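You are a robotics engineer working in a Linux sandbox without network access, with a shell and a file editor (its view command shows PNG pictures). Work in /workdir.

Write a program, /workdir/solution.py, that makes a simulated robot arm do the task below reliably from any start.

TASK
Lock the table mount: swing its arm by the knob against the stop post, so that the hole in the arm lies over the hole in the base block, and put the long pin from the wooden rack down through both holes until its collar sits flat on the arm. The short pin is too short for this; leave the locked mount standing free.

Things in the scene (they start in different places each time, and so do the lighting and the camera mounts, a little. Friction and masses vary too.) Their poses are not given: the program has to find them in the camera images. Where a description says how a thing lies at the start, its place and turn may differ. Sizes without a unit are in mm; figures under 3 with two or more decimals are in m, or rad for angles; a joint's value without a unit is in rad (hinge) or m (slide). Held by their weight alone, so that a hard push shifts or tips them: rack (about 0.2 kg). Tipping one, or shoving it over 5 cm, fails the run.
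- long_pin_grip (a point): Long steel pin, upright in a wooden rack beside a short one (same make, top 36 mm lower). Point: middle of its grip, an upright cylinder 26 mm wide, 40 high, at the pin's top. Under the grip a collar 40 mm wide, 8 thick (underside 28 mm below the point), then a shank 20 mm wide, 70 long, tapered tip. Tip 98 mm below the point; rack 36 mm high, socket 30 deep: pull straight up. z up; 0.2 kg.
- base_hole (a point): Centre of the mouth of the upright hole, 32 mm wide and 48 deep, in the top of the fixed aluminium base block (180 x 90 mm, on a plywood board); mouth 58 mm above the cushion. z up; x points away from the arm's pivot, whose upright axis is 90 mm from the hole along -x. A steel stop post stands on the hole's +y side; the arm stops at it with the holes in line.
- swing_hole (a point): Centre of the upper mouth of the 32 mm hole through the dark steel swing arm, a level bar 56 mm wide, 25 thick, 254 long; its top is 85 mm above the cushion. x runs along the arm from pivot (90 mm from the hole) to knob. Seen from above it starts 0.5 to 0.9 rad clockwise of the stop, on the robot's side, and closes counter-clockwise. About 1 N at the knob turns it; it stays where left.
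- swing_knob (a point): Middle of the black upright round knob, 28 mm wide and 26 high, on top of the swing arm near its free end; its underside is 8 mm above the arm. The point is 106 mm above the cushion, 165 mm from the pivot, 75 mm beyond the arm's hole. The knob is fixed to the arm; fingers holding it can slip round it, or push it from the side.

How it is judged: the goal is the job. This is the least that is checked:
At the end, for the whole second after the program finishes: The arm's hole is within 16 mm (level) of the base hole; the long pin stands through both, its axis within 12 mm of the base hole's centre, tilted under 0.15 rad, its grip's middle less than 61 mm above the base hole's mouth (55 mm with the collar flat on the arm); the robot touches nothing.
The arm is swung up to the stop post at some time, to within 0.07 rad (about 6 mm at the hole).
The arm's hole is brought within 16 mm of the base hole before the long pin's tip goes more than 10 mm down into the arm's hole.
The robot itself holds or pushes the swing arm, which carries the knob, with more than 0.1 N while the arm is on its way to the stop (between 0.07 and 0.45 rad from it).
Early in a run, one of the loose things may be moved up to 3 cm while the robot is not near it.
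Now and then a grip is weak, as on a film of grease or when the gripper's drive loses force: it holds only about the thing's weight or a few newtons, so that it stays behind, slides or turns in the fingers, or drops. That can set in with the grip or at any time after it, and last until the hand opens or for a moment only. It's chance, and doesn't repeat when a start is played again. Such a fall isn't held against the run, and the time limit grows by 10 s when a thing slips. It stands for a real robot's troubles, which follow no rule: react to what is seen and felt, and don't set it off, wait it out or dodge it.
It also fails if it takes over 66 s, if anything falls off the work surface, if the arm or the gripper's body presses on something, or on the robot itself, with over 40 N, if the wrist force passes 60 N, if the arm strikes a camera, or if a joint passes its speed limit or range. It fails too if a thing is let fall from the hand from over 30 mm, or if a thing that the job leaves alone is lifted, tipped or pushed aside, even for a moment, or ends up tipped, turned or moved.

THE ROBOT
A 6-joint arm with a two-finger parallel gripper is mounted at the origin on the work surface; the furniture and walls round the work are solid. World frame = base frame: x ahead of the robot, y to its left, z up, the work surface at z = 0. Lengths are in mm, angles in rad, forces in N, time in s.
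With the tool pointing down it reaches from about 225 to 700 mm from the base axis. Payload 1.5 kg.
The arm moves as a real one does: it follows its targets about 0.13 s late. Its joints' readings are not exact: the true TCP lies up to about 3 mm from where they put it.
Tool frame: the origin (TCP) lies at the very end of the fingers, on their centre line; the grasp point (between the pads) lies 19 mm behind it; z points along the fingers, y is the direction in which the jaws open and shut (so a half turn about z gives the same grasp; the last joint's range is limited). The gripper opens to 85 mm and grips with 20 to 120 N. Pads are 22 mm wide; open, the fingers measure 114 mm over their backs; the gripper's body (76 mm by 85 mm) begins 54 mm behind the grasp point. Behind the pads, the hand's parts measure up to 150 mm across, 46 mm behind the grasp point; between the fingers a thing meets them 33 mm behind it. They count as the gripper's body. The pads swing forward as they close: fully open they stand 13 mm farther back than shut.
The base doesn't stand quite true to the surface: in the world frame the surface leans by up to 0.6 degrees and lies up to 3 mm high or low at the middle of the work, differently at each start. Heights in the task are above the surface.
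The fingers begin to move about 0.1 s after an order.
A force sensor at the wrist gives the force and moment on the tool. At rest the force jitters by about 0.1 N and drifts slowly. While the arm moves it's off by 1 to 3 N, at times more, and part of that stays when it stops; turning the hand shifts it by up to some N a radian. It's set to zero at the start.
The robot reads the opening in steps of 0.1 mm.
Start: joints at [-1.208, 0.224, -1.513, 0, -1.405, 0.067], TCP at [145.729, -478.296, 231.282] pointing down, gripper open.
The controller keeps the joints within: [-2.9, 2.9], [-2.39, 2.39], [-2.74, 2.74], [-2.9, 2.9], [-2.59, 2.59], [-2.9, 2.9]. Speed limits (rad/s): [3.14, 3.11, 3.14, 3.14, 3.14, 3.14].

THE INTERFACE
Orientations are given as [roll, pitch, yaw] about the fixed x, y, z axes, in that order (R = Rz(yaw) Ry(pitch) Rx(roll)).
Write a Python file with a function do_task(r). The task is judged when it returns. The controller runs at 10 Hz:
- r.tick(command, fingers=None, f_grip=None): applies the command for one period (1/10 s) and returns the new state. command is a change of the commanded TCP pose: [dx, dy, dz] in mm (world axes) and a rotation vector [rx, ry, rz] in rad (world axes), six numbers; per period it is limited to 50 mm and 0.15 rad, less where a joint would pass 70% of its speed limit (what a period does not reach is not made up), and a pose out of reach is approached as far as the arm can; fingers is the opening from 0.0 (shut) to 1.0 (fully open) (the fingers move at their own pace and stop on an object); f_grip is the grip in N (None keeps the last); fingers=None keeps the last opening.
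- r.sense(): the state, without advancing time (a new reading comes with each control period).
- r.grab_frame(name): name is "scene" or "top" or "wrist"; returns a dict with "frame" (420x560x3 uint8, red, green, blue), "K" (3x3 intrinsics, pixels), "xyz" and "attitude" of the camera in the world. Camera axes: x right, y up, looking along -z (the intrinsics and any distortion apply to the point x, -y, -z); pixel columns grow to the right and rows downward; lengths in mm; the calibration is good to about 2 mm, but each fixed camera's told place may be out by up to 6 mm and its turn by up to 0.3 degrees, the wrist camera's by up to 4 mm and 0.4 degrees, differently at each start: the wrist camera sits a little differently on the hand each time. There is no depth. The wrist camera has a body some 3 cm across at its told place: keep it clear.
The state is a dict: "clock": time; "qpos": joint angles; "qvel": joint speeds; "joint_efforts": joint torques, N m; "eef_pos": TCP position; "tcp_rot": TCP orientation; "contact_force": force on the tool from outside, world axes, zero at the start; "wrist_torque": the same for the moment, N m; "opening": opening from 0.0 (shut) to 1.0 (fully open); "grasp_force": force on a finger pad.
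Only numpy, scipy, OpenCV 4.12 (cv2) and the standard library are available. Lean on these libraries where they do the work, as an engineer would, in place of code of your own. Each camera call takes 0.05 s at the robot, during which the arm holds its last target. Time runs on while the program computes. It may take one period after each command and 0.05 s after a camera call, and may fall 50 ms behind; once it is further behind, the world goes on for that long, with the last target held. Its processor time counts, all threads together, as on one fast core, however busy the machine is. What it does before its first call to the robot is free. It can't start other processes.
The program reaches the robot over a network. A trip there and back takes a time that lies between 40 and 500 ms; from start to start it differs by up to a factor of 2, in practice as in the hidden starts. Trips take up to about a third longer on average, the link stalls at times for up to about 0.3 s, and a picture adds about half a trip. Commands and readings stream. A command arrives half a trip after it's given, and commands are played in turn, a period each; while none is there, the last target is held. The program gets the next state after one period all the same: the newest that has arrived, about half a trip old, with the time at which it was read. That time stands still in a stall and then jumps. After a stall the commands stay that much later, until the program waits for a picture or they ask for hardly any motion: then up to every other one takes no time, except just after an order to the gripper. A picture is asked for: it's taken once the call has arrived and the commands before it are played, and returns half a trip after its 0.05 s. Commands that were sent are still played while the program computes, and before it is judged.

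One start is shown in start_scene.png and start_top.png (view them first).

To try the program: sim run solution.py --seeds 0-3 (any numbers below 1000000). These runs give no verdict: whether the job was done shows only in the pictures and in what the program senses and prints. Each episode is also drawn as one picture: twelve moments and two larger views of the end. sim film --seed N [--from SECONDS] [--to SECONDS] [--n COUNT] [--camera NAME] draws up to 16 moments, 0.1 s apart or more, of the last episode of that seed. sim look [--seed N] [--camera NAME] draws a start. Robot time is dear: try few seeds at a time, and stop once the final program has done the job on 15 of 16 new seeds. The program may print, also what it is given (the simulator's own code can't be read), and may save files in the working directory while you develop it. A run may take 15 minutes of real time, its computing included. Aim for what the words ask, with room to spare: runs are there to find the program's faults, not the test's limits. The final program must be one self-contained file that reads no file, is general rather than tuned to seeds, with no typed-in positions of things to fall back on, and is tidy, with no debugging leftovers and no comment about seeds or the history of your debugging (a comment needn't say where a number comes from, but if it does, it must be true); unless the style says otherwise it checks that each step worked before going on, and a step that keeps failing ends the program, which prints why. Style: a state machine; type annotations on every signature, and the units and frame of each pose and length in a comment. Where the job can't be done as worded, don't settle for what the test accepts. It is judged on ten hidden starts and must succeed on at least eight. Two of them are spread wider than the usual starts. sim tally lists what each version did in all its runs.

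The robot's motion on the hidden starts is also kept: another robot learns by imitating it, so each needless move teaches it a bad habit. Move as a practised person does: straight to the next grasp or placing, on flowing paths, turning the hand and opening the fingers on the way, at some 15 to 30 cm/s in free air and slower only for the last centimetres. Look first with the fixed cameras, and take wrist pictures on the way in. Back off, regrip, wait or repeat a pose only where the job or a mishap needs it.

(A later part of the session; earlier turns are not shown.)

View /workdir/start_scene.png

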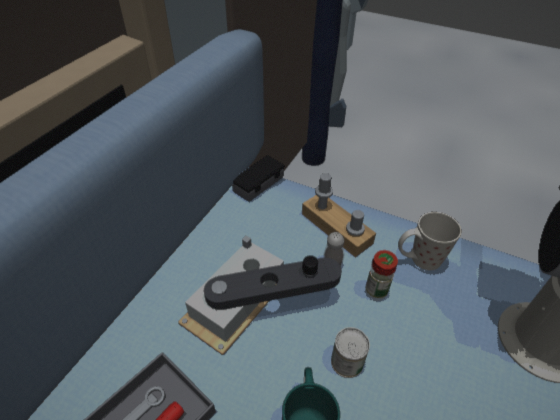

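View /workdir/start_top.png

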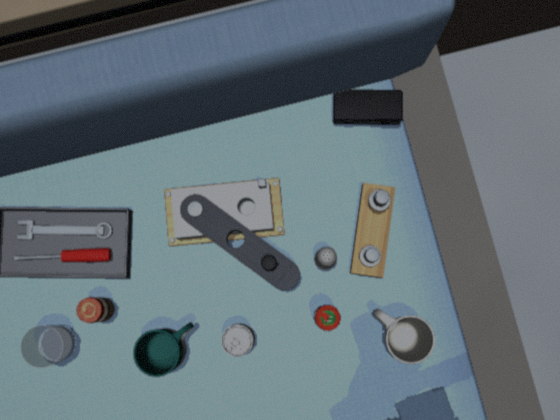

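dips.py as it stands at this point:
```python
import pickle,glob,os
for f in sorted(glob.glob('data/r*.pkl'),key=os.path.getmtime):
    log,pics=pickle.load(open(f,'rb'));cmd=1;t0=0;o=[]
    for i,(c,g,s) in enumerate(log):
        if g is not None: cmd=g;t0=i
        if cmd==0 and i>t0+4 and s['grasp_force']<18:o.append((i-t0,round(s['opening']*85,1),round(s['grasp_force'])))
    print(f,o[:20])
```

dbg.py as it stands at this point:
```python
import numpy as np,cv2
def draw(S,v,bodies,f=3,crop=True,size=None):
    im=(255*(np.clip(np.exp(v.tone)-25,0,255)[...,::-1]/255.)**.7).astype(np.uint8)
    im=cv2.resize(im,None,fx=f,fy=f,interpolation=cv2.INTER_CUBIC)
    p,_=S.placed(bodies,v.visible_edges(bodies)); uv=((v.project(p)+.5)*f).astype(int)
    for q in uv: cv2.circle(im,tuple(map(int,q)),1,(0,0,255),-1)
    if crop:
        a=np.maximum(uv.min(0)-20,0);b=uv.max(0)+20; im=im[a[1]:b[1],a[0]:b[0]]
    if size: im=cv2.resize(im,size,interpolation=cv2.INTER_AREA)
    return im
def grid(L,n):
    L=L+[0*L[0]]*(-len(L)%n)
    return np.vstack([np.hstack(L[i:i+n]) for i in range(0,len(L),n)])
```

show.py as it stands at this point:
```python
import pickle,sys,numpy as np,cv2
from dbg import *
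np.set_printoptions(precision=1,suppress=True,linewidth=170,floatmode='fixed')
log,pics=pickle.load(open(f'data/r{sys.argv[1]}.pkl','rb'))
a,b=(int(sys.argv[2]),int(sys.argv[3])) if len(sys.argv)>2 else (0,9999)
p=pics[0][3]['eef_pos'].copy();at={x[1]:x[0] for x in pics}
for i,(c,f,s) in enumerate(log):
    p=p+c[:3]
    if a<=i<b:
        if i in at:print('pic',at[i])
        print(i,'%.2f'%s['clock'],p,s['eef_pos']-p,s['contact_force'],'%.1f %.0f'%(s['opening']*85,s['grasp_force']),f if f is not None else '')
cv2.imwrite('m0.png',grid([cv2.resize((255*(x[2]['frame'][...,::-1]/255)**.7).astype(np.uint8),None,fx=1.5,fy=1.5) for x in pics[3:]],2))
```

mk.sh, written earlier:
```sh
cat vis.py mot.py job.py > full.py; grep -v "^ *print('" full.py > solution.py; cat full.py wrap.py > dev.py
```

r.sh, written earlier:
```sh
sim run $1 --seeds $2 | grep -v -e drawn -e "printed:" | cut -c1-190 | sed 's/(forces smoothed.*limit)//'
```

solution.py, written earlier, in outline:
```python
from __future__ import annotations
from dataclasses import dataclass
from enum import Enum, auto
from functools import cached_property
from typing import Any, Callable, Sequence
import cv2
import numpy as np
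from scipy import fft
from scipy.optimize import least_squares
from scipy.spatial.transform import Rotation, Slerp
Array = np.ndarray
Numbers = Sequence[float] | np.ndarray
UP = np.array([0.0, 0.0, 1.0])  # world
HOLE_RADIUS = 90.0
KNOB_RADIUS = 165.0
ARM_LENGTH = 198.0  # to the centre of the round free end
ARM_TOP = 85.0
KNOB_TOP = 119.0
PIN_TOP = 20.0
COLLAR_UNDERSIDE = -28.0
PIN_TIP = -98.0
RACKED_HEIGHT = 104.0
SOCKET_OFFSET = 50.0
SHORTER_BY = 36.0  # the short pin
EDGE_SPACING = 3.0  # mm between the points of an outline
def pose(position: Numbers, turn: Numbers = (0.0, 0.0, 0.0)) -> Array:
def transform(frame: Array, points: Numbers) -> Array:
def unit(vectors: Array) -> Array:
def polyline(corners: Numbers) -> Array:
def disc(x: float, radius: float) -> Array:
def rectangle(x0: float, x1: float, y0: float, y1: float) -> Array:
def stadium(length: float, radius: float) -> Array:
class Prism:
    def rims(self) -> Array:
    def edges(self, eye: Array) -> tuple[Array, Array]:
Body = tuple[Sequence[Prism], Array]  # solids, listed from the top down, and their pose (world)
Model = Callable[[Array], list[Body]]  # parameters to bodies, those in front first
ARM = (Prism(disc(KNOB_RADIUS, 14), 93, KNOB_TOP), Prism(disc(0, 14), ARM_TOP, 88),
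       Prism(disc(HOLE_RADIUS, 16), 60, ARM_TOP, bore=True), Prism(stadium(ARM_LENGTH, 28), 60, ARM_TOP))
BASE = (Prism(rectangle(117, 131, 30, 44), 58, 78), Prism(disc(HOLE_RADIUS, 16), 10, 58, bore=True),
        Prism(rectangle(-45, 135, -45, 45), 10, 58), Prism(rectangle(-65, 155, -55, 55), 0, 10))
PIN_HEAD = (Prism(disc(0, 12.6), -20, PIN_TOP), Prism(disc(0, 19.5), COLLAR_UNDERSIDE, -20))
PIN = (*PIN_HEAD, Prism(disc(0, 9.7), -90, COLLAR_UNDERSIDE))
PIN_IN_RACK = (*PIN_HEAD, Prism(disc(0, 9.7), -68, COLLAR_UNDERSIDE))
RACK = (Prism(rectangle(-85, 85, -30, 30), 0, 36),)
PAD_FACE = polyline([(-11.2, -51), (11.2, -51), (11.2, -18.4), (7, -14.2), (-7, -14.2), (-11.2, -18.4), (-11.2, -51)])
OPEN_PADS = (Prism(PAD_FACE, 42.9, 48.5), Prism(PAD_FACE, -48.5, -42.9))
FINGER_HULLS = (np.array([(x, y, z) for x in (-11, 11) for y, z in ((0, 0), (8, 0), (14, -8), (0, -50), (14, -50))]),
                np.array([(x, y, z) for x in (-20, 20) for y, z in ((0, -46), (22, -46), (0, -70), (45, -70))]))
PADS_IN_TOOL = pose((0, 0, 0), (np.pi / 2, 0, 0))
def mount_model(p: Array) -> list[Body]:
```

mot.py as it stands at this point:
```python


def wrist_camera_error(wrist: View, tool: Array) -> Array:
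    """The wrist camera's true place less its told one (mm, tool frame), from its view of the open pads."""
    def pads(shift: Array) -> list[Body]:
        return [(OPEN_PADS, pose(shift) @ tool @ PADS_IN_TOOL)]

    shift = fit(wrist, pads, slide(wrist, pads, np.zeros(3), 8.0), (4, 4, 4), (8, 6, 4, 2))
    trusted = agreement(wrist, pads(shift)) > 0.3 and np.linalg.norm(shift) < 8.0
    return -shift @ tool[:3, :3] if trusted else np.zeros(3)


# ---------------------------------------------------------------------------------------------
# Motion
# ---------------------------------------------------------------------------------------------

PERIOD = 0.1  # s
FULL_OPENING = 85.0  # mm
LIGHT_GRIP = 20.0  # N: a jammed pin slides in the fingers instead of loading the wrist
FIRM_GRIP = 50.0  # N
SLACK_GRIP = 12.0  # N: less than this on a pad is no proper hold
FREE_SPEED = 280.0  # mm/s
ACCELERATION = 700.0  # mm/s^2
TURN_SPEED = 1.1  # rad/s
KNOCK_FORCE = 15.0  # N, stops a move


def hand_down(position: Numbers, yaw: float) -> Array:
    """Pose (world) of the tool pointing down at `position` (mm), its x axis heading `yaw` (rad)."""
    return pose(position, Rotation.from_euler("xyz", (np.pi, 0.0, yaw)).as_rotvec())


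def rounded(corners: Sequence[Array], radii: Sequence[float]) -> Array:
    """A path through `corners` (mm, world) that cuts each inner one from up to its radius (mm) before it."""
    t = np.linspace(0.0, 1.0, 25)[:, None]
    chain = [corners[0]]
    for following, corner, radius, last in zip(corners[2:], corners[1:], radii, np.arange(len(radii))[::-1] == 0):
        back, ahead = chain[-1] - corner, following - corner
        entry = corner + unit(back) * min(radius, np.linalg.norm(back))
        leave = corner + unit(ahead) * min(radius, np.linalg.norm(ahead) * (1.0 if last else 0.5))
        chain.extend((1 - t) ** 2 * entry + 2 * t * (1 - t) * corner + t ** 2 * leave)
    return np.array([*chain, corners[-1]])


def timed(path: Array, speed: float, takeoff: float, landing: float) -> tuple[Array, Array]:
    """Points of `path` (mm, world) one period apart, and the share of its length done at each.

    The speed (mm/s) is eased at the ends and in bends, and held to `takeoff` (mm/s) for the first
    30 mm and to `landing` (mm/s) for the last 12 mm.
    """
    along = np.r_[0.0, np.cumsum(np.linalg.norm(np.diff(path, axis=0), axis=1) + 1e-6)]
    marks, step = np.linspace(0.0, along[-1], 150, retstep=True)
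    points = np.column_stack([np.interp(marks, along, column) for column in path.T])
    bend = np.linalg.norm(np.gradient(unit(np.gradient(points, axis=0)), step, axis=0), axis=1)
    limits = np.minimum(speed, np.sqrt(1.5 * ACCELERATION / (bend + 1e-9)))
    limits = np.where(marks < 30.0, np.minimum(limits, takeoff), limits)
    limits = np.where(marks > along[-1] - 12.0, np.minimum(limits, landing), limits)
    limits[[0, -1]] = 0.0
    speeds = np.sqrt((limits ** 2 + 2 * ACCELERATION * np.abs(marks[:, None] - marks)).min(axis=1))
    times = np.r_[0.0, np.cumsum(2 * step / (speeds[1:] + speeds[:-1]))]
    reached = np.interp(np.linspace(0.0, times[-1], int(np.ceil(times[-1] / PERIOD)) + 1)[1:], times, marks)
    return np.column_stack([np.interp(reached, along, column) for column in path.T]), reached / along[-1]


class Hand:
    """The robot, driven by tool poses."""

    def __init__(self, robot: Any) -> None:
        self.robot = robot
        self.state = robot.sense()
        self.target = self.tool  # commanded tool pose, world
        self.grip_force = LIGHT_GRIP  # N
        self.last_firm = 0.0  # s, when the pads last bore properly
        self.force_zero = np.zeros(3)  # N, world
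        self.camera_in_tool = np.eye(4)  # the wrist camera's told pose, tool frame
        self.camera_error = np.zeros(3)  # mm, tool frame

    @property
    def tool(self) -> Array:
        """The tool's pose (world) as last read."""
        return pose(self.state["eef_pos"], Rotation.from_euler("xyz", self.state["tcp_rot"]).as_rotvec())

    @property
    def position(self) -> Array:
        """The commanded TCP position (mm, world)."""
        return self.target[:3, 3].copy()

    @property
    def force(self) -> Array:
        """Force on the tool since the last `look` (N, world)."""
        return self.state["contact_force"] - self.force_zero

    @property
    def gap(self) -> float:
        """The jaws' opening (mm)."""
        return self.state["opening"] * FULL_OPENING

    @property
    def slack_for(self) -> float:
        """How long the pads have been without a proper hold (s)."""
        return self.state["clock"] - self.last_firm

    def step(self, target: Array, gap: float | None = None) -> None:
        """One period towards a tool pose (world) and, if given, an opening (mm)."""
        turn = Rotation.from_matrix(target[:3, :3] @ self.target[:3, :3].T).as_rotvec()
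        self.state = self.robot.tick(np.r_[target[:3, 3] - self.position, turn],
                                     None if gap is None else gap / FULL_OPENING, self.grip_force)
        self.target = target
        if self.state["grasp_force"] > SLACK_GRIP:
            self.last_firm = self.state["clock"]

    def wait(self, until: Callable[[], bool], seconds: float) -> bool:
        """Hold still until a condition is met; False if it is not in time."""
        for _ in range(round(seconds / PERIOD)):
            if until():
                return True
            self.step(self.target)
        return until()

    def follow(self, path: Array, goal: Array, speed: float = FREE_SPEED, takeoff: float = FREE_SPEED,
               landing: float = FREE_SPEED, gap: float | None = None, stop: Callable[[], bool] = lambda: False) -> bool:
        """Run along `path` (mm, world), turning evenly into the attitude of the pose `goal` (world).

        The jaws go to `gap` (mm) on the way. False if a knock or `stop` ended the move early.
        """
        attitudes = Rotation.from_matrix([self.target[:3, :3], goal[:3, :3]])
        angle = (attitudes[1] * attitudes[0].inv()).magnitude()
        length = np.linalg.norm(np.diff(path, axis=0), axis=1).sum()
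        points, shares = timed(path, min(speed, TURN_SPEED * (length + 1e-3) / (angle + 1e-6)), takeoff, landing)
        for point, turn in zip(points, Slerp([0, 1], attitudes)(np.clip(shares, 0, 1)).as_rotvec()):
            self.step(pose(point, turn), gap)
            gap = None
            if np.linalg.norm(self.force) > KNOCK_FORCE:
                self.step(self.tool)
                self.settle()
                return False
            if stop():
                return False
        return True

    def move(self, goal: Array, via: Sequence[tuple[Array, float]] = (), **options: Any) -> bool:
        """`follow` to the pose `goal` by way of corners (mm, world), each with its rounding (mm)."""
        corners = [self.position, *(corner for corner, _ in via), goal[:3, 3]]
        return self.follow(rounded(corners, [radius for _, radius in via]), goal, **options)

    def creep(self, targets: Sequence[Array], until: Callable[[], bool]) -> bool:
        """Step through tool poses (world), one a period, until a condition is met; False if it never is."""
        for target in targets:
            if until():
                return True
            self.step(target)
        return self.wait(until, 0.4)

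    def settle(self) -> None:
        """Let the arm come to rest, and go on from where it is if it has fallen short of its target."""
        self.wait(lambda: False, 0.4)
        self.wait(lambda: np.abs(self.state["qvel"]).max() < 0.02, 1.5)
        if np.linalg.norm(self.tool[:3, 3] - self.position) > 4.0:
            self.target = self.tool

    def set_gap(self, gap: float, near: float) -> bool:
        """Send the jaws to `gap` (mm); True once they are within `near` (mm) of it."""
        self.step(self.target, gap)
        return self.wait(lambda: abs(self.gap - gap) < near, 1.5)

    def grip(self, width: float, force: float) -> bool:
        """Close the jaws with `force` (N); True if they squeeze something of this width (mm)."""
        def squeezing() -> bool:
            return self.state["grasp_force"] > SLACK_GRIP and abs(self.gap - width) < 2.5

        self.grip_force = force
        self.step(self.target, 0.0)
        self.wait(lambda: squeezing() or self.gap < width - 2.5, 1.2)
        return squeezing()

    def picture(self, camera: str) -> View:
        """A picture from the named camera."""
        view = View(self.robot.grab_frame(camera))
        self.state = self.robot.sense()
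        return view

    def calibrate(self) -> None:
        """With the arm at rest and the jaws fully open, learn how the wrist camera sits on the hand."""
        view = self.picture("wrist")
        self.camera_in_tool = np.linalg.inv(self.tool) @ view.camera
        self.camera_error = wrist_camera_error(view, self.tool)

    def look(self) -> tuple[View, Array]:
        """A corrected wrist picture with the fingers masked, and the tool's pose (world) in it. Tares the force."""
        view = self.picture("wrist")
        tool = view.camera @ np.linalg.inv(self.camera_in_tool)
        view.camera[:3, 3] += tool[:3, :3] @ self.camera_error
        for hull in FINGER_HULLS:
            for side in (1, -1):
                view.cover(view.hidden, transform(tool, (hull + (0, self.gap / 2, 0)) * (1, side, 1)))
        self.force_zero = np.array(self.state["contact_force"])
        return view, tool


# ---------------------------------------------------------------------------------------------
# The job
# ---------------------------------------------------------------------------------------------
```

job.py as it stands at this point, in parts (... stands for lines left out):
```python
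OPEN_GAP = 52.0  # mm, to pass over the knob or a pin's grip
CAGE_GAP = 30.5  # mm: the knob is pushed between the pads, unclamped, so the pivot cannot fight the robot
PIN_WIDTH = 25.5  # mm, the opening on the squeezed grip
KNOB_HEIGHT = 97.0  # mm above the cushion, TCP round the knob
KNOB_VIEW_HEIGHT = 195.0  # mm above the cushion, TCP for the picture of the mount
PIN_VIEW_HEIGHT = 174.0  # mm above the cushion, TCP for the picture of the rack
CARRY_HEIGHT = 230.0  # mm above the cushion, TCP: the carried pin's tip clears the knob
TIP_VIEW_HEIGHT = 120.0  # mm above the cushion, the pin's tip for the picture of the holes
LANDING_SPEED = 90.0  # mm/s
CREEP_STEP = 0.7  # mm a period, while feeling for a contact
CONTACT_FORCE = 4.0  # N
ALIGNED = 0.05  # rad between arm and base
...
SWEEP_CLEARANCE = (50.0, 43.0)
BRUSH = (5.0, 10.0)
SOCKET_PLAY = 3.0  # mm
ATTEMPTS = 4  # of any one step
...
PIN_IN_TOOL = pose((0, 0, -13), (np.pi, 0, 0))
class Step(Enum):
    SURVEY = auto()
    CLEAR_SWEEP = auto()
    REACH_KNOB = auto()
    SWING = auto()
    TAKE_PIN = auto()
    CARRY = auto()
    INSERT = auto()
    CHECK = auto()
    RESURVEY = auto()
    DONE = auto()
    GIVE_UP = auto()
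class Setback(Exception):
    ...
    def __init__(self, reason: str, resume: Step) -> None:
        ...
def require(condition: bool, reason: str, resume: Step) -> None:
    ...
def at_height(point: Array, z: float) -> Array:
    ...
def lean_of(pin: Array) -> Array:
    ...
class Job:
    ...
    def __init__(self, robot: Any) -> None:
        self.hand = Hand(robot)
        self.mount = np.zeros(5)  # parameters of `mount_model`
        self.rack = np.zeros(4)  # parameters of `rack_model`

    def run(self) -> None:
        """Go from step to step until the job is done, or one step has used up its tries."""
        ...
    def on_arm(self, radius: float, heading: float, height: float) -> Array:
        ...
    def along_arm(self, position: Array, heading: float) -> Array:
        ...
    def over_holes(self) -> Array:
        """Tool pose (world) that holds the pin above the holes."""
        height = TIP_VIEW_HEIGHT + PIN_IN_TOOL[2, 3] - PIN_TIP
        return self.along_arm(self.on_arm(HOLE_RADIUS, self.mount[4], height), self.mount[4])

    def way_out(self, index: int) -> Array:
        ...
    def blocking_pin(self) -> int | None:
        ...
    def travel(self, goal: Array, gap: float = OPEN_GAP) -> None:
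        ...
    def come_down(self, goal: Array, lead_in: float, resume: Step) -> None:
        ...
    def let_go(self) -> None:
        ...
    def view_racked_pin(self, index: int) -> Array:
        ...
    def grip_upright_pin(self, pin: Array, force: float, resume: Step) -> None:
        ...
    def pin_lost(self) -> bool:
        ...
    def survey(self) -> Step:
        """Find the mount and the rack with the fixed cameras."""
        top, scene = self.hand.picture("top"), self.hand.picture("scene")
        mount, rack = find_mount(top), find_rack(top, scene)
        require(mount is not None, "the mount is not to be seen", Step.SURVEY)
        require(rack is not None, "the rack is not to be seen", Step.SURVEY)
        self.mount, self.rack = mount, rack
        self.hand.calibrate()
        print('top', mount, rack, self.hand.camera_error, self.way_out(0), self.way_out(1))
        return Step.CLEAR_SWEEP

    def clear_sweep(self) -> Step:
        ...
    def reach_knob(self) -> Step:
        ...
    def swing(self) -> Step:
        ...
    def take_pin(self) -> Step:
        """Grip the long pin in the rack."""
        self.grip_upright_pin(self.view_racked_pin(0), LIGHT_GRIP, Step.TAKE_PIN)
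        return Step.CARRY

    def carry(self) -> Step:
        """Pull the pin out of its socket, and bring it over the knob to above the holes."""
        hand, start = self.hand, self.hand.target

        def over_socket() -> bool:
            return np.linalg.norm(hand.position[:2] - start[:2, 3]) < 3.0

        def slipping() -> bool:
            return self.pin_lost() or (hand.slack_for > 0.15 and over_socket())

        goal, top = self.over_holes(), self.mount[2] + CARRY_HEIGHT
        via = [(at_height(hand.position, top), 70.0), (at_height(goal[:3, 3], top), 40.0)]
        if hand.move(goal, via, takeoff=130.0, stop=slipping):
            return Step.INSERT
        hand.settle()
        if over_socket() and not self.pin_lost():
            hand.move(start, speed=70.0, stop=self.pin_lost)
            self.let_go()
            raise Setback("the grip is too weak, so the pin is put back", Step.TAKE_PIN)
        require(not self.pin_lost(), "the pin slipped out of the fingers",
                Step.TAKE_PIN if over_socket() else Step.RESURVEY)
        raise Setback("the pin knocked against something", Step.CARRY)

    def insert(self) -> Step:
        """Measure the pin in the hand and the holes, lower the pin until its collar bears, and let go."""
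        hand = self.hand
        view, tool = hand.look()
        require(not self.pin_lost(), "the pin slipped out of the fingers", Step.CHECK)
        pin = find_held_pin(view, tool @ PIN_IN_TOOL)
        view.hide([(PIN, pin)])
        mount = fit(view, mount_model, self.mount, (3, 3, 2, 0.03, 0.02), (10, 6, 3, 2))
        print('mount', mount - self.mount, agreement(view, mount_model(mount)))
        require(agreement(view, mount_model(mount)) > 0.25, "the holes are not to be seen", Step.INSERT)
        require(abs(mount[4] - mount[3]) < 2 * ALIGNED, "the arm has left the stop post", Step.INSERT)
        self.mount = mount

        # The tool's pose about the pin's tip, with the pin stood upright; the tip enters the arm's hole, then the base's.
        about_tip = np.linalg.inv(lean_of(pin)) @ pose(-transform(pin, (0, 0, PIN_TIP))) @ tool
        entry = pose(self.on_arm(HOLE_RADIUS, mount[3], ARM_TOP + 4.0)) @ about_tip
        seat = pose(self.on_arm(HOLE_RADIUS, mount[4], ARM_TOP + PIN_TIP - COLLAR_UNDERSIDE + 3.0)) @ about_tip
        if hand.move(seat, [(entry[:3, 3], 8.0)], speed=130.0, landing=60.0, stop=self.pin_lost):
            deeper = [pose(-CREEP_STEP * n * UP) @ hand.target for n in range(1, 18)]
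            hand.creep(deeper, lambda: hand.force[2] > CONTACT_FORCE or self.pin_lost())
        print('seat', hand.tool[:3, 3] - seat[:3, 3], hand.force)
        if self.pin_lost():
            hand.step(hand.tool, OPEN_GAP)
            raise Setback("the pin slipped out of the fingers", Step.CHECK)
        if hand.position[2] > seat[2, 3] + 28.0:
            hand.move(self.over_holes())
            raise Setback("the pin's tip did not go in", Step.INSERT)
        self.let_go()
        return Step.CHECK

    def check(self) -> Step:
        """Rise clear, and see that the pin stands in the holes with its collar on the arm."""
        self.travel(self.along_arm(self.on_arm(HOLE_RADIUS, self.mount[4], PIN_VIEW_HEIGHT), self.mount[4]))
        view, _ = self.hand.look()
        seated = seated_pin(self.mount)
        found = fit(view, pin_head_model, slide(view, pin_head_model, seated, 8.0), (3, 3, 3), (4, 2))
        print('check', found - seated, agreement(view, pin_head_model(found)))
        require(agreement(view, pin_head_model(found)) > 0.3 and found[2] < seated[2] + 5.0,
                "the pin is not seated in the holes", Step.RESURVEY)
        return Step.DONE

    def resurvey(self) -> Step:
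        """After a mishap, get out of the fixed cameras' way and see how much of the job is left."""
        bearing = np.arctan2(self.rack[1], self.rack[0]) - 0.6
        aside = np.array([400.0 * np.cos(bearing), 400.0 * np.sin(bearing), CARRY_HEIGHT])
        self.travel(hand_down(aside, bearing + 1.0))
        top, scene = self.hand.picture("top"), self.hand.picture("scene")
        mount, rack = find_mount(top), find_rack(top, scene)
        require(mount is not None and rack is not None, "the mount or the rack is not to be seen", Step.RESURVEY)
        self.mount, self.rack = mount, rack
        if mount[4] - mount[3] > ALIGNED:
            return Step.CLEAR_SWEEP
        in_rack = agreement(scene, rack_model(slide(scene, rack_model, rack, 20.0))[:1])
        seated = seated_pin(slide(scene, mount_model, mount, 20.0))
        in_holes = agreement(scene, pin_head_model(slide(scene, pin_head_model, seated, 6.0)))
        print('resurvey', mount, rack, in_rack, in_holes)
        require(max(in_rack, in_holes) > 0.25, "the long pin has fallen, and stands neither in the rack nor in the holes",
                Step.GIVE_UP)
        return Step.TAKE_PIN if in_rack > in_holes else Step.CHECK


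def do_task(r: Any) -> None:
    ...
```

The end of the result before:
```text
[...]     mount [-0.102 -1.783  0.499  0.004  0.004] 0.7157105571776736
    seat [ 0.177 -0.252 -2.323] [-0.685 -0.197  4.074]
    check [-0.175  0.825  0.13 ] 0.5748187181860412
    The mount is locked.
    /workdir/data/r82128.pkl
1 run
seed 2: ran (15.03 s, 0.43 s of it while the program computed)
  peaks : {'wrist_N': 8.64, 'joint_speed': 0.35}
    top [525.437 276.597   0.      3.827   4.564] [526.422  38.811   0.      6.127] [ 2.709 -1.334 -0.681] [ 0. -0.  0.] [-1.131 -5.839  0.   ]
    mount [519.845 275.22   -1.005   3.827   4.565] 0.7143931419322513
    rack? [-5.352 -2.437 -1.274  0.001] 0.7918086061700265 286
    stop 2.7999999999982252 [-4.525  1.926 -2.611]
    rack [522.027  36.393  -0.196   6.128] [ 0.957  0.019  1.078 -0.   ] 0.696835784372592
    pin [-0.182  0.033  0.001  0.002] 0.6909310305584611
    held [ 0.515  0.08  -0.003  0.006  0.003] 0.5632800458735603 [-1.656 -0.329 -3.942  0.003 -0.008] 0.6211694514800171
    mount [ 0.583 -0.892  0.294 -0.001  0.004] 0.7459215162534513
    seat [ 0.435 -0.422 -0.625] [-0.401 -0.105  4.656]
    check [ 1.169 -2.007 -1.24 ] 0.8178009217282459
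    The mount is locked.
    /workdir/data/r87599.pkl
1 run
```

```bash
cd /workdir; python3 dips.py | tail -4; cat > t.py <<'E'
import solution as S,pickle,numpy as np,cv2,glob
from solution import *
from dbg import *
np.set_printoptions(precision=3,suppress=True,linewidth=150)
class F:
  def __init__(s,p):s.p=p;s.i=2
  def sense(s):return s.p[s.i][3]
  def grab_frame(s,n):return s.p[s.i][2]
D=[]
for f in (23708,82128,87599,12604,51140,37138,54799,77659,77018,57446,52088,12950,81422,24198):
  log,pics=pickle.load(open(f'data/r{f}.pkl','rb'));r=F(pics);h=Hand(r);h.calibrate();r.i=len(pics)-2;D.append(h.look())
for b,rg,rc,rs in [(-90,12.6,19.5,9.7),(-93,12.6,19.5,9.7),(-96,12.6,19.5,9.7),(-98,12.6,19.5,9.7),(-93,12.6,20,10),(-96,12.6,20,10),(-96,13,20,10),(-93,12.3,19.5,9.7),(-96,12.3,19.2,9.5)]:
  P=(Prism(disc(0,rg),-20,20),Prism(disc(0,rc),-28,-20),Prism(disc(0,rs),b,-28));R=[];o=[]
  for v,T in D:
    m=lambda p:[(P,T@PIN_IN_TOOL@pose(p[:3],(p[3],p[4],0)))]
    p=fit(v,m,scan(v,m,np.zeros(5),{0: (-6, 6, 1.5), 2: (-32, 6, 2), 4: (-0.12, 0.12, 0.06)}),(2,1,2,.02,.04));R.append([*p,agreement(v,m(p))])
    if b==-90:o.append(draw(S,v,m(p),4,crop=False)[750:1500,900:1500])
  print(b,rg,rc,rs,np.mean(R,0),np.std(R,0))
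  if o:cv2.imwrite('m0.png',grid(o[:3],3))
E
python3 t.py
```

```text
data/r23708.pkl []
data/r72145.pkl []
data/r82128.pkl [(6, 25.7, 5), (7, 25.9, 3)]
data/r87599.pkl []
-90 12.6 19.5 9.7 [-0.55  -0.449 -2.742  0.002 -0.003  0.512] [0.728 0.212 1.088 0.003 0.007 0.068]
-93 12.6 19.5 9.7 [-1.011 -0.522 -3.247 -0.    -0.002  0.492] [0.899 0.258 1.453 0.004 0.008 0.067]
-96 12.6 19.5 9.7 [-0.309 -0.385 -2.072 -0.001  0.01   0.473] [2.089 0.282 2.88  0.004 0.021 0.062]
-98 12.6 19.5 9.7 [ 1.024 -0.194  0.032 -0.     0.03   0.478] [2.211 0.259 3.325 0.003 0.024 0.058]
-93 12.6 20 10 [-1.625 -0.607 -3.891  0.001  0.002  0.533] [0.439 0.194 0.949 0.003 0.005 0.071]
-96 12.6 20 10 [-0.591 -0.415 -2.041 -0.001  0.016  0.518] [2.067 0.273 3.545 0.004 0.019 0.059]
-96 13 20 10 [-0.89  -0.383 -2.606 -0.002  0.016  0.482] [2.287 0.301 3.983 0.003 0.017 0.061]
-93 12.3 19.5 9.7 [-0.454 -0.419 -2.397 -0.001  0.002  0.52 ] [0.585 0.203 0.84  0.003 0.006 0.063]
-96 12.3 19.2 9.5 [ 0.648 -0.302 -0.614 -0.003  0.015  0.483] [2.08  0.215 2.82  0.004 0.02  0.062]
```

```bash
cd /workdir; cat > inj.py <<'E'

_tick=_R.tick
def tick(s,c,f=None,g=None):
    if f==0: s.n=getattr(s,'n',0)+1; s.t0=len(s.log)
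    k=len(s.log)-getattr(s,'t0',-999) if getattr(s,'n',0)==1 else -1
    if MODE=='stay' and k==4: f=27.5/85
    if MODE=='stay' and k==9: f=0.0
    if MODE=='hole' and len(s.pics)==6 and len(s.log)==s.pics[5][1]+3: f=29/85; s.d=len(s.log)
    if MODE=='hole' and len(s.log)==getattr(s,'d',-9)+3: f=0.0
    st=_tick(s,c,f,g)
    if MODE=='weak' and 6<=k<40 and st['opening']<.32: st=dict(st,grasp_force=3.0)
    return st
_R.tick=tick
if MODE=='slid':
    _g=Job.grip_upright_pin
    Job.grip_upright_pin=lambda s,pin,f,r:_g(s,pose(18*UP)@pin,f,r)
    _fr=find_rack
    find_rack=lambda a,b:_fr(a,b)+(22,-22,0,.1)
if MODE=='resurvey':
    _s=Job.swing;_c=Job.check;_n=[0,0]
    def sw(s):
        if _n[0]==0: _n[0]=1; s.mount[4]-=.3
        return _s(s)
    def ck(s):
        r=_c(s); _n[1]+=1
        return Step.RESURVEY if _n[1]==1 else r
    Job.swing=sw;Job.check=ck
E
t(){ (cat dev.py; echo "MODE='$1'"; cat inj.py) > inj_$1.py; echo == $1; sh r.sh inj_$1.py $2; }; t stay 21; t weak 22; t slid 23; t hole 24; t resurvey 26
```

```text
== stay
seed 21: ran (19.14 s, 0.49 s of it while the program computed)
  peaks : {'wrist_N': 49.83, 'joint_speed': 0.35}
    top [578.351 257.3     0.      3.809   4.564] [534.77   23.399   0.      0.16 ] [-1.655 -0.917  0.382] [ 2.936 -2.526  0.   ] [-0. -0.  0.]
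    mount [571.898 251.33    1.459   3.818   4.572] 0.7228441576020632
    rack? [-5.572 -6.69   1.693  0.014] 0.7609898338306378 320
    stop 2.799999999998256 [-5.109 -1.341 -2.806]
    rack [529.701  17.186   2.299   0.163] [ 0.504  0.477  0.606 -0.011] 0.5889297193863772
    pin [-0.039 -0.063  0.025  0.033] 0.6087783729305656
    11.3 s, CARRY: the grip is too weak, so the pin is put back.
    rack [526.591  17.78    2.48    0.179] [-3.111  0.594  0.181  0.016] 0.5289519255579588
    pin [-0.584 -0.164  0.044  0.138] 0.6251547093081168
    held [-0.186  0.224  0.013  0.016 -0.006] 0.5758860315263051 [-0.795  0.035 -1.124  0.017 -0.01 ] 0.5596306032286902
    mount [ 1.436 -0.608  0.866 -0.009 -0.003] 0.7293507313994299
    seat [ 0.321 -0.2   -1.952] [-0.457 -0.322  5.215]
    check [ 2.465 -1.236 -1.344] 0.7450522677297017
    The mount is locked.
    /workdir/data/r28655.pkl
1 run
== weak
seed 22: ran (20.49 s, 0.5 s of it while the program computed)
  peaks : {'wrist_N': 26.3, 'joint_speed': 0.32}
    top [490.023 359.462   0.      4.084   4.766] [434.794  78.189  -0.      0.191] [ 0.727 -1.045 -1.314] [-0. -0.  0.] [-0. -0.  0.]
    mount [490.247 362.237  -1.643   4.09    4.769] 0.7044795357838273
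    rack? [ 1.939  1.313 -1.234  0.005] 0.7521620526637793 355
    stop 5.5999999999961405 [-8.544  1.427  0.369]
    rack [436.943  79.565  -0.703   0.191] [ 0.21   0.063  0.531 -0.005] 0.7448997847509877
    pin [ 0.13   0.052  0.002 -0.   ] 0.660973339386119
    12.5 s, CARRY: the grip is too weak, so the pin is put back.
    rack [437.536  79.991  -0.41    0.195] [0.593 0.426 0.293 0.004] 0.7328655515043505
    pin [ 0.258  0.106 -0.001  0.007] 0.6768825858089196
    held [ 2.122 -0.045 -0.024 -0.004  0.009] 0.3427889169955398 [ 0.306 -0.402 -3.895 -0.002 -0.001] 0.3900941230682971
    mount [ 0.602 -1.249  0.544  0.007  0.006] 0.7195061156874525
    seat [ 0.178 -0.38   0.74 ] [-0.557 -1.071  8.901]
    check [ 0.683 -0.408 -0.257] 0.755931426122574
    The mount is locked.
    /workdir/data/r67250.pkl
1 run
== slid
seed 23: ran (17.36 s, 0.38 s of it while the program computed)
  peaks : {'wrist_N': 14.89, 'joint_speed': 0.34}
    top [483.672 366.126   0.      3.808   4.569] [534.656  -6.511   0.      3.264] [ 0.142 -0.629  0.326] [ 0. -0.  0.] [ 0. -0.  0.]
    mount [478.947 367.865   2.828   3.812   4.583] 0.7064328642101211
    rack? [0.    0.    2.828 0.   ] 0.0 0
    stop 2.7999999999982914 [-5.639  2.762 -3.366]
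    rack [512.547  17.49    6.388   3.167] [-22.109  24.001   6.388  -0.098] 0.6411011114902053
    pin [ 0.206  0.19   0.01  -0.001] 0.6414785650737774
    held [ 2.18  -0.123 -0.012  0.01  -0.033] 0.21044763219803492 [ -0.526  -0.782 -21.265   0.      0.008] 0.5520648108575157
    mount [ 2.437  0.029  2.003 -0.009 -0.001] 0.7619077092956272
    seat [-0.139  0.291 -4.301] [-1.424 -0.118  4.428]
    check [ 0.393  2.202 -0.16 ] 0.6473177488321333
    The mount is locked.
    /workdir/data/r13800.pkl
1 run
== hole
seed 24: stopped at 12.60 s: the force at the wrist passed 60 N (12.6 s, 0.47 s of it while the program computed)
  peaks : {'wrist_N': 62.26, 'joint_speed': 0.34}
    top [462.53  367.436   0.      3.994   4.716] [499.78   96.611  -0.      3.664] [-3.769  2.632 -0.946] [-0. -0.  0.] [ 0. -0.  0.]
    mount [467.471 359.885   0.071   3.994   4.716] 0.6698714461853056
    rack? [ 5.224 -8.412  0.025 -0.011] 0.8004123126623819 152
    stop 3.4999999999977214 [-6.312 -1.557 -1.574]
    rack [504.802  87.441   0.545   3.658] [-0.202 -0.757  0.52   0.005] 0.7343484851268497
    pin [-0.05  -0.079 -0.005  0.006] 0.6518256792034122
    held [ 0.369 -0.216  0.009 -0.002 -0.004] 0.5064248394951872 [-0.758 -0.416 -3.517  0.    -0.004] 0.5266835058436479
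    mount [ 0.439 -1.269  0.981  0.005  0.002] 0.7510832195252926
    /workdir/data/r87280.pkl
1 run
== resurvey
seed 26: ran (29.41 s, 1.01 s of it while the program computed)
  peaks : {'wrist_N': 8.02, 'joint_speed': 0.33}
    top [500.649 316.685  -0.      3.965   4.784] [447.56   50.102   0.      6.175] [2.184 0.32  1.274] [-0. -0.  0.] [-0. -0.  0.]
    mount [505.922 314.006  -4.062   3.965   4.785] 0.7247828758964837
    rack? [ 5.216 -4.834 -4.153  0.012] 0.7922772234102368 266
    stop 8.399999999992513 [-0.526 -1.743 -0.039]
    7.9 s, SWING: the arm did not come up against the stop post.
    mount [506.823 313.174  -3.047   4.534   4.786] 0.7494288110756319
    rack? [ 5.791 -6.109 -2.87   0.019] 0.7254815687902972 284
    stop 2.7999999999949785 [-4.095 -0.714 -2.697]
    rack [454.18   43.605  -1.248   6.18 ] [ 0.824 -0.364  1.622 -0.015] 0.7799985415739552
    pin [ 0.011 -0.069 -0.001  0.002] 0.7331139481636503
    held [ 2.45  -0.081 -0.034 -0.001  0.016] 0.4280044228212129 [-1.2   -0.777 -7.211 -0.002 -0.009] 0.5247742116629541
    mount [ 0.583 -1.176  0.125  0.004  0.002] 0.7580896371130595
    seat [-0.067  0.24  -5.604] [-0.961  0.21   5.171]
    check [-0.642  0.577  0.613] 0.7480648697681338
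    resurvey [500.471 316.207  -0.      4.792   4.787] [444.714  50.018   0.      6.168] -0.012769338694763894 0.5133392905716674
    check [ 6.162 -1.765 -1.26 ] 0.7080111537417138
    The mount is locked.
    /workdir/data/r92827.pkl
1 run
```

```bash
cd /workdir; python3 show.py 28655 80 112; python3 show.py 67250 86 122;python3 show.py 87280 96 125; python3 dips.py | tail -5
```

```text
80 9.14 [582.1  23.6  93.2] [ 0.4 -0.2  0.9] [-0.5  0.2  3.1] 25.2 23 
81 9.24 [582.1  23.6  96.6] [ 0.4 -0.2 -2.5] [-0.3  0.1  3.2] 25.2 23 0.3235294117647059
82 9.35 [582.1  23.6 106.6] [  0.3  -0.2 -12.5] [-0.1  0.1  0.5] 27.4 0 
83 9.44 [582.1  23.6 119.3] [ -1.2  -0.4 -24.5] [ 0.2  0.0 -1.2] 27.5 0 
84 9.54 [582.1  23.6 119.3] [ -3.6  -0.5 -15.7] [ 0.5  0.5 -0.5] 27.5 0 
85 9.65 [582.1  23.6 119.3] [-0.4 -0.2 -2.8] [0.9 0.3 1.0] 27.5 0 
86 9.74 [582.1  23.6 119.3] [ 0.1 -0.1 -0.2] [-0.1  0.4  0.3] 27.5 0 0.0
87 9.84 [582.1  23.6 119.3] [-0.3 -0.2 -0.1] [-0.5 -0.0  2.3] 24.4 21 
88 9.95 [582.1  23.6 119.3] [-0.3 -0.2 -0.0] [-0.4  0.2  0.2] 24.4 21 
89 10.05 [582.1  23.6 116.2] [-0.4 -0.5  3.2] [-0.4  0.4 -0.4] 24.4 20 
90 10.14 [582.1  23.6 109.6] [-0.4 -0.6  9.8] [-0.5  0.3 -0.6] 24.4 20 
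91 10.24 [582.1  23.6 103.0] [ 0.3 -0.5 16.3] [-2.8  0.2  5.1] 24.4 21 
92 10.35 [582.1  23.6  96.4] [ 3.4 -0.7 21.7] [-4.4  0.7 39.7] 24.4 25 
93 10.45 [585.5  22.8 118.0] [ 4.4 -0.3 -1.7] [-0.7 -0.5 51.4] 24.4 29 
94 10.54 [585.5  22.8 118.0] [ 5.2 -0.3 -1.7] [ 1.0 -0.6 28.5] 24.4 28 
95 10.65 [585.5  22.8 118.0] [ 2.5 -0.5 -0.7] [ 1.6 -0.2  2.4] 24.4 24 
96 10.75 [585.5  22.8 118.0] [ 1.8 -0.5 -0.6] [ 2.3 -0.2  2.5] 24.4 24 
97 10.84 [585.5  22.8 118.0] [ 0.8 -0.6 -0.6] [ 1.5 -0.2  1.4] 24.4 24 
98 10.94 [585.5  22.8 118.0] [ 0.4 -0.6 -0.5] [ 1.0 -0.2 -2.0] 24.4 24 
99 11.05 [585.5  22.8 118.0] [ 0.1 -0.2 -0.2] [ 1.0 -0.4 -2.8] 24.4 24 
100 11.15 [585.5  22.8 118.0] [ 0.1 -0.0  0.1] [ 1.1 -0.5 -3.1] 24.4 24 0.611764705882353
101 11.25 [585.5  22.8 118.0] [-0.1  0.2  0.4] [-0.2  0.0  0.3] 30.3 0 
102 11.34 [585.5  22.8 118.0] [-0.4  0.2  0.7] [-0.1  0.2  0.2] 43.8 0 
103 11.45 [585.5  22.8 121.3] [-0.3  0.2 -2.5] [-0.1  0.2 -0.1] 52.0 0 0.611764705882353
104 11.54 [585.5  22.8 131.2] [ -0.6  -0.1 -11.8] [ 0.2  0.3 -0.3] 52.0 0 
105 11.64 [585.2  22.9 147.7] [ -1.3  -0.3 -24.1] [-0.4  0.2 -1.1] 52.0 0 
106 11.75 [583.9  23.4 164.1] [  0.4  -1.4 -27.6] [-0.1  0.8 -0.6] 52.0 0 
107 11.84 [581.4  24.4 173.6] [  3.3  -3.8 -21.5] [ 0.6 -0.6  0.7] 52.0 0 
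108 11.95 [579.0  25.3 175.5] [ 4.6 -3.5 -7.3] [-0.3 -0.5  1.0] 52.0 0 
pic wrist
109 12.22 [580.2  25.2 172.7] [ 1.2 -0.1  6.0] [-0.3  0.2 -0.3] 52.0 0 
110 12.32 [583.8  24.9 164.5] [-3.1  0.2 13.7] [0.1 0.0 0.8] 52.0 0 
111 12.42 [589.3  24.4 150.6] [-9.3  0.6 21.8] [-0.6 -0.3  0.6] 52.0 0 
86 10.02 [486.2  88.9 111.1] [ 1.0  0.4 33.5] [ 1.0 -0.6  0.9] 52.0 0 
87 10.12 [486.2  88.9 100.8] [ 0.5  0.2 25.6] [1.5 0.9 0.6] 52.0 0 
88 10.22 [486.2  88.9  93.2] [-0.0  0.1 18.4] [ 0.6  1.4 -0.1] 52.0 0 
89 10.31 [486.2  88.9  90.3] [ 0.1 -0.1 11.6] [ 0.2 -0.4  0.9] 52.0 0 
90 10.42 [486.2  88.9  90.3] [ 0.1 -0.4  4.0] [ 0.3  0.2 -0.9] 52.0 0 0.0
91 10.52 [486.2  88.9  90.3] [ 0.1 -0.5  1.3] [ 0.3  0.2 -0.3] 47.3 0 
92 10.61 [486.2  88.9  90.3] [ 0.3 -0.4  1.1] [0.2 0.0 0.1] 33.9 0 
93 10.71 [486.2  88.9  90.3] [ 0.4 -0.4  1.2] [-0.3  0.1  4.1] 25.2 23 
94 10.82 [486.2  88.9  93.5] [ 0.4 -0.4 -2.1] [-0.3  0.2  4.5] 25.2 23 
95 10.92 [486.2  88.9 102.9] [  0.4  -0.4 -11.5] [-0.2  0.1  0.9] 25.2 22 
96 11.02 [486.2  88.9 115.2] [ -1.7  -0.9 -23.3] [ 0.4  0.6 -2.4] 25.4 13 
97 11.12 [486.2  88.9 128.9] [ -3.5  -1.4 -28.5] [ 0.5  0.2 -2.9] 25.1 24 
98 11.22 [486.2  88.9 128.9] [ -1.7  -0.9 -13.1] [ 0.5  0.6 -1.6] 25.1 24 
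99 11.32 [486.2  88.9 128.9] [ 0.6 -0.3 -1.3] [ 0.1  0.2 -0.5] 25.1 24 
100 11.42 [486.2  88.9 128.9] [ 0.3 -0.4  0.5] [ 0.2  0.2 -2.1] 25.1 24 
101 11.51 [486.2  88.9 128.9] [ 0.0 -0.5  0.5] [ 0.2  0.3 -2.1] 25.1 24 
102 11.61 [486.2  88.9 125.9] [-0.1 -0.5  3.6] [ 0.1  0.3 -1.9] 25.1 24 
103 11.72 [486.2  88.9 119.4] [-0.1 -0.5 10.1] [ 0.2  0.1 -1.9] 25.1 24 
104 11.81 [486.2  88.9 112.9] [ 0.9 -0.3 16.3] [ 0.5 -0.5 -1.3] 25.1 24 
105 11.91 [486.2  88.9 106.3] [ 3.0  0.3 17.7] [ 1.0  0.1 -0.2] 25.1 24 
106 12.02 [486.2  88.9  99.8] [ 2.7  0.2 17.7] [-0.3  0.4  1.7] 25.1 24 
107 12.12 [486.2  88.9  93.3] [ 1.1 -0.2 14.8] [ 0.1  0.5 -2.3] 25.1 24 
108 12.22 [486.2  88.9  90.3] [ 0.7 -0.3 10.1] [-0.0 -0.2 -1.9] 25.1 24 
109 12.32 [486.2  88.9  90.3] [ 0.3 -0.4  4.0] [ 0.4 -0.5 -2.4] 25.1 24 0.611764705882353
110 12.41 [486.2  88.9  90.3] [ 0.4 -0.4  2.4] [-1.8 -0.2 -2.7] 27.5 0 
111 12.52 [486.2  88.9  90.3] [ 0.6 -0.4  1.2] [ 0.2 -0.3  0.4] 43.3 0 
112 12.62 [486.2  88.9  93.6] [ 0.4 -0.4 -2.5] [ 0.2 -0.1  0.1] 52.0 0 0.611764705882353
113 12.71 [486.2  88.9 103.7] [  0.3  -0.4 -12.6] [ 0.1 -0.1  0.2] 52.0 0 
114 12.82 [486.2  88.9 120.4] [ -1.5  -0.9 -28.7] [ 0.5 -0.0 -0.8] 52.0 0 
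115 12.92 [486.2  88.9 142.2] [ -3.8  -1.5 -40.7] [-0.1 -0.1 -1.2] 52.0 0 
116 13.02 [486.1  89.0 159.0] [ -2.0  -1.0 -38.4] [ 0.0 -0.3 -0.5] 52.0 0 
117 13.12 [486.1  89.0 169.0] [ -1.0  -0.9 -28.2] [-0.2  0.1 -1.0] 52.0 0 
118 13.22 [486.0  89.1 172.4] [ -0.5  -0.8 -15.6] [ 0.5 -0.2  0.2] 52.0 0 
pic wrist
119 13.52 [486.1  89.1 169.5] [-0.5 -0.8  2.0] [ 0.3  0.1 -0.0] 52.0 0 
120 13.61 [486.5  89.4 160.9] [-0.9 -0.9 10.6] [ 0.2  0.3 -0.1] 52.0 0 
121 13.72 [487.1  89.8 146.6] [ 0.1 -0.8 24.8] [0.1 0.4 1.2] 52.0 0 
96 10.79 [464.1 156.8 230.1] [ -0.1 -50.3  -0.8] [ 1.4 -1.6 -1.7] 25.2 22 
97 10.89 [465.0 183.3 230.1] [  0.1 -51.2   3.4] [ 0.8 -0.3 -1.3] 25.2 22 
98 10.99 [465.8 209.7 230.1] [ -0.1 -51.4   3.6] [ 0.4  1.4 -1.4] 25.2 22 
99 11.09 [466.6 235.4 229.9] [ -0.0 -50.8   3.7] [-0.3  0.9 -1.1] 25.2 22 
100 11.19 [467.3 255.4 226.1] [  0.4 -44.5   7.6] [ 0.8 -0.2 -1.5] 25.2 22 
101 11.28 [467.7 266.8 217.0] [  1.1 -33.6  15.7] [-0.4  0.0 -1.8] 25.2 22 
102 11.39 [467.7 269.7 208.3] [  0.3 -17.7  19.2] [ 0.5  0.6 -1.7] 25.2 22 
103 11.48 [467.8 269.9 205.1] [-0.3 -8.0 13.7] [-0.7  0.6 -2.9] 25.2 22 
pic wrist
104 11.80 [467.8 269.7 201.9] [ 0.8 -0.4  5.4] [ 0.4 -0.4 -2.0] 25.2 22 
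105 11.90 [467.9 269.0 192.5] [ 0.7  0.5 13.2] [ 0.6 -0.2 -1.3] 25.2 22 
106 12.00 [468.0 268.1 180.2] [ 0.6  1.4 19.8] [ 0.4 -0.4 -1.6] 25.2 22 
107 12.09 [468.1 267.7 167.9] [ 0.0  1.4 22.5] [-0.1 -0.4 -2.7] 25.2 22 0.3411764705882353
108 12.20 [468.0 267.7 155.5] [-0.6  1.0 22.5] [ 0.3 -0.0  0.0] 28.2 0 
109 12.29 [468.0 267.7 143.2] [-0.3  1.1 24.5] [-0.1  1.1  0.1] 29.0 0 
110 12.40 [467.9 267.7 130.8] [-0.4  1.0 23.4] [-0.5  0.7  0.2] 29.0 0 0.0
111 12.50 [467.9 267.7 119.4] [-0.5  1.0 22.4] [ 0.6 -0.2 -0.1] 25.4 0 
data/r28655.pkl []
data/r67250.pkl [(6, 25.4, 13)]
data/r13800.pkl []
data/r87280.pkl []
data/r92827.pkl [(6, 25.5, 10)]
```

```bash
cd /workdir; python3 - <<'E'
def sub(s,a,b):
    assert a in s,a
    return s.replace(a,b)
s=open('mot.py').read()
s=sub(s,'''                self.step(self.tool)
                self.settle()
''','''                self.halt()
''')
s=sub(s,"    def settle(",'''    def halt(self) -> None:
        """Take back the motion that is commanded but not yet read as done."""
        self.step(self.tool)
        self.settle()

    def settle(''')
s=sub(s,'''        if self.state["grasp_force"] > SLACK_GRIP:
''','''        if self.firm:
''').replace('return self.state["grasp_force"] > SLACK_GRIP and abs','return self.firm and abs')
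s=sub(s,'''    @property
    def slack_for''','''    @property
    def firm(self) -> bool:
        """Whether the pads bear properly on something."""
        return self.state["grasp_force"] > SLACK_GRIP

    @property
    def slack_for''')
s=sub(s,'self.wait(lambda: False, 0.4)','self.wait(lambda: False, 0.3)')
open('mot.py','w').write(s)
s=open('job.py').read()
a=s.index("        goal, top = self.over_holes()");b=s.index("    def insert(")
s=s[:a]+'''        goal, top = self.over_holes(), self.mount[2] + CARRY_HEIGHT + self.droop
        via = [(at_height(hand.position, top), 70.0), (at_height(goal[:3, 3], top), 40.0)]
        if hand.move(goal, via, takeoff=130.0, stop=slipping):
            return Step.INSERT
        hand.settle()
        require(not self.pin_lost(), "the pin slipped out of the fingers",
                Step.TAKE_PIN if over_socket() else Step.RESURVEY)
        if over_socket() and not hand.firm:
            hand.move(self.grasp, speed=50.0, stop=self.pin_lost)
            self.let_go()
            raise Setback("the grip is too weak, so the pin is put back", Step.TAKE_PIN)
        self.droop = 25.0
        raise Setback("the pin may have slid down in the fingers", Step.CARRY)

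'''+s[b:]
s=sub(s,"        hand, start = self.hand, self.hand.target\n","        hand = self.hand\n").replace("start[:2, 3]) < 3.0","self.grasp[:2, 3]) < 3.0")
s=sub(s,"LIGHT_GRIP, Step.TAKE_PIN)\n","LIGHT_GRIP, Step.TAKE_PIN)\n        self.grasp, self.droop = self.hand.target, 0.0\n")
s=sub(s,"        self.rack = np.zeros(4)  # parameters of `rack_model`\n",'''        self.rack = np.zeros(4)  # parameters of `rack_model`
        self.grasp = np.eye(4)  # tool pose (world) in which the long pin was gripped
        self.droop = 0.0  # mm by which the carried pin may hang lower than it was gripped
''')
s=sub(s,"height = TIP_VIEW_HEIGHT + PIN","height = TIP_VIEW_HEIGHT + self.droop + PIN")
a=s.index("    def insert(");b=s.index("    def check(")
s=s[:a]+'''    def insert(self) -> Step:
        """Measure the pin in the hand and the holes, lower the pin until its collar bears, and let go."""
        hand = self.hand
        view, tool = hand.look()
        require(not self.pin_lost(), "the pin slipped out of the fingers", Step.CHECK)
        pin = find_held_pin(view, tool @ PIN_IN_TOOL)
        view.hide([(PIN, pin)])
        mount = fit(view, mount_model, slide(view, mount_model, self.mount, 10.0), (3, 3, 2, 0.03, 0.02), (8, 5, 3, 2))
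        print('mount', mount - self.mount, agreement(view, mount_model(mount)))
        require(agreement(view, mount_model(mount)) > 0.25, "the holes are not to be seen", Step.INSERT)
        require(abs(mount[4] - mount[3]) < 2 * ALIGNED, "the arm has left the stop post", Step.INSERT)
        self.mount = mount

        # Tool poses (world) that stand the pin upright with its tip over the arm's hole, and nearly home in the base's.
        about_tip = np.linalg.inv(lean_of(pin)) @ pose(-transform(pin, (0, 0, PIN_TIP))) @ tool
        entry = pose(self.on_arm(HOLE_RADIUS, mount[3], ARM_TOP + 4.0)) @ about_tip
        seat = pose(self.on_arm(HOLE_RADIUS, mount[4], ARM_TOP + PIN_TIP - COLLAR_UNDERSIDE + 3.0)) @ about_tip
        via = [(entry[:3, 3], 8.0)] if entry[2, 3] < hand.position[2] else []

        # Fingers that lose the pin would come down shut on its top, so a grip going slack stops the move at once.
        was_firm = hand.firm

        def slipping() -> bool:
            return self.pin_lost() or (was_firm and not hand.firm)

        if hand.move(seat, via, speed=130.0 if was_firm else 35.0, landing=60.0, stop=slipping):
            deeper = [pose(-CREEP_STEP * n * UP) @ hand.target for n in range(1, 18)]
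            hand.creep(deeper, lambda: hand.force[2] > CONTACT_FORCE or self.pin_lost())
        elif slipping():
            hand.halt()
            raise Setback("the pin is slipping in the fingers", Step.INSERT)
        elif hand.position[2] > seat[2, 3] + 28.0:
            hand.move(self.over_holes())
            raise Setback("the pin's tip did not go in", Step.INSERT)
        print('seat', hand.tool[:3, 3] - seat[:3, 3], hand.force)
        self.let_go()
        return Step.CHECK

'''+s[b:]
s=sub(s,"pin_head_model, seated, 8.0)","pin_head_model, seated, 10.0)")
s=sub(s,"        self.mount, self.rack = mount, rack\n        if mount[4]","        self.rack = rack + np.r_[self.mount[:3] - mount[:3], 0.0]  # the mount is fixed, so it shows the camera's error\n        self.mount[3:] = mount[3:]\n        if mount[4]")
open('job.py','w').write(s)
s=open('inj.py').read()
s=s.replace("k==9:","k==(9 if MODE=='stay' else 7):")
s=s.replace("    st=_tick","""    if MODE=='left' and k==4: f=27.5/85
    if MODE=='left' and k==5: _R.fake=True
    if MODE=='left' and k==9: f=0.0
    if MODE=='drop' and k==13: f=40/85
    if MODE=='drop' and k==15: f=0.0
    st=_tick""")
s=s.replace("    return st\n","""    if MODE=='left' and 5<=k<9: st=dict(st,grasp_force=20.)
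    if MODE=='dip' and len(s.pics)==6 and len(s.log)==s.pics[5][1]+6: st=dict(st,grasp_force=4.)
    return st
""")
open('inj.py','w').write(s)
E
sh mk.sh; t(){ (cat dev.py; echo "MODE='$1'"; cat inj.py) > inj_$1.py; echo == $1; sh r.sh inj_$1.py $2 | grep -v -e "top " -e "rack?" -e "stop " -e "1 run"; }; t stay 21; t hole 24; t left 27; t dip 28; t drop 29
```

```text
== stay
seed 21: ran (15.9 s, 0.43 s of it while the program computed)
  peaks : {'wrist_N': 8.21, 'joint_speed': 0.35}
    mount [571.914 251.295   1.395   3.818   4.572] 0.7222047729119873
    rack [529.757  17.131   2.155   0.162] [ 0.565  0.445  0.539 -0.013] 0.5889313434644455
    pin [-0.095 -0.075  0.025  0.033] 0.6203479920529854
    9.7 s, CARRY: the pin may have slid down in the fingers.
    held [-0.658 -0.047  0.    -0.     0.018] 0.12491600553250408 [  0.143  -0.669 -27.795  -0.014   0.006] 0.6188777383131663
    mount [ 1.473 -0.564  0.396 -0.008 -0.003] 0.7362975194234276
    seat [ 0.224  0.353 -4.543] [-0.266 -0.597  6.461]
    check [-1.332  1.545 -0.473] 0.7504434725872884
    The mount is locked.
    /workdir/data/r28655.pkl
== hole
seed 24: ran (14.47 s, 0.44 s of it while the program computed)
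  peaks : {'wrist_N': 9.52, 'joint_speed': 0.35}
    mount [467.341 360.169  -0.459   3.994   4.715] 0.6719736944459977
    rack [504.468  87.581   0.047   3.658] [-0.41  -0.913  0.564  0.004] 0.7364281595309914
    pin [ 0.003 -0.056 -0.005  0.005] 0.6448017240358696
    held [ 0.308 -0.035  0.006 -0.001 -0.003] 0.49687239781051173 [-0.957 -0.096 -3.566 -0.003 -0.006] 0.522014792519931
    mount [ 0.277 -1.444  1.034  0.005  0.002] 0.7483733306598598
    12.7 s, INSERT: the pin is slipping in the fingers.
    12.8 s, INSERT: the pin slipped out of the fingers.
    check [-3.283  1.155  0.131] 0.6470380547759055
    The mount is locked.
    /workdir/data/r87280.pkl
== left
seed 27: ran (23.03 s, 0.73 s of it while the program computed)
  peaks : {'wrist_N': 14.36, 'joint_speed': 0.34}
    mount [520.438 370.465   1.341   3.782   4.653] 0.7224218170571787
    rack [524.621 -19.963   2.114   3.042] [-2.958  2.001  2.114  0.001] 0.7138488563145491
    pin [-0.022  0.11  -0.005  0.004] 0.5827731428710408
    11.6 s, CARRY: the pin slipped out of the fingers.
    resurvey [523.644 368.607   0.      4.651   4.652] [527.622 -21.965   0.      3.041] 0.34749627000206634 0.08827402465402627
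    rack [524.635 -19.992   1.952   3.043] [0.219 0.115 0.611 0.002] 0.7248507198834002
    pin [-0.192 -0.08  -0.005  0.004] 0.587022763926101
    held [ 0.72  -0.314  0.     0.001 -0.003] 0.4095000088574413 [ 0.026 -0.378 -1.304 -0.    -0.007] 0.42395896347562545
    mount [ 1.334 -0.923  1.268 -0.002  0.008] 0.7072418723300881
    seat [ 0.824 -0.206 -0.114] [-2.462 -0.76  10.048]
    check [ 1.597 -1.574 -0.056] 0.7615359313216677
    The mount is locked.
    /workdir/data/r36202.pkl
== dip
seed 28: ran (16.37 s, 0.51 s of it while the program computed)
  peaks : {'wrist_N': 12.78, 'joint_speed': 0.32}
    mount [558.76  315.955   0.733   4.025   4.563] 0.7383292472203805
    rack [424.687  25.69    0.859   0.362] [-0.144  0.445  0.156  0.008] 0.7218041852707128
    pin [ 0.033  0.065  0.002 -0.004] 0.6195215482878741
    held [ 1.433 -0.384  0.005 -0.007 -0.012] 0.40334045523586265 [ 1.737 -0.313  0.649 -0.008 -0.011] 0.3869585261124929
    mount [ 0.586  0.482  1.741 -0.017 -0.009] 0.7478493057651915
    12.3 s, INSERT: the pin is slipping in the fingers.
    held [ 1.345 -0.351  0.002 -0.009 -0.013] 0.44055117439010427 [ 1.662 -0.453 -0.822 -0.006 -0.005] 0.4385015173493699
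    mount [ 0.298  0.     0.167 -0.003 -0.003] 0.7481356675848598
    seat [ 0.654 -0.115 -0.419] [-1.116 -0.263  7.392]
    check [ 0.15  -1.787 -0.473] 0.6678360400429769
    The mount is locked.
    /workdir/data/r31307.pkl
== drop
seed 29: ran (15.5 s, 0.67 s of it while the program computed)
  peaks : {'wrist_N': 9.11, 'joint_speed': 0.33}
    mount [500.271 353.091  -1.367   4.087   4.65 ] 0.731308333589442
    rack [472.102  19.063   1.773   3.138] [ 2.108 -3.462  1.773  0.008] 0.6988956142481392
    pin [ 0.115 -0.141  0.006  0.   ] 0.6466736014305231
    11.6 s, CARRY: the pin slipped out of the fingers.
    resurvey [498.821 353.201  -0.      4.63    4.637] [466.471  22.419  -0.      3.133] 0.07459485913138639 0.0936955860825681
    13.9 s, RESURVEY: the long pin has fallen, and stands neither in the rack nor in the holes.
    Giving up, the mount is not locked. RESURVEY: the long pin has fallen, and stands neither in the rack nor in the holes.
    /workdir/data/r96606.pkl
```

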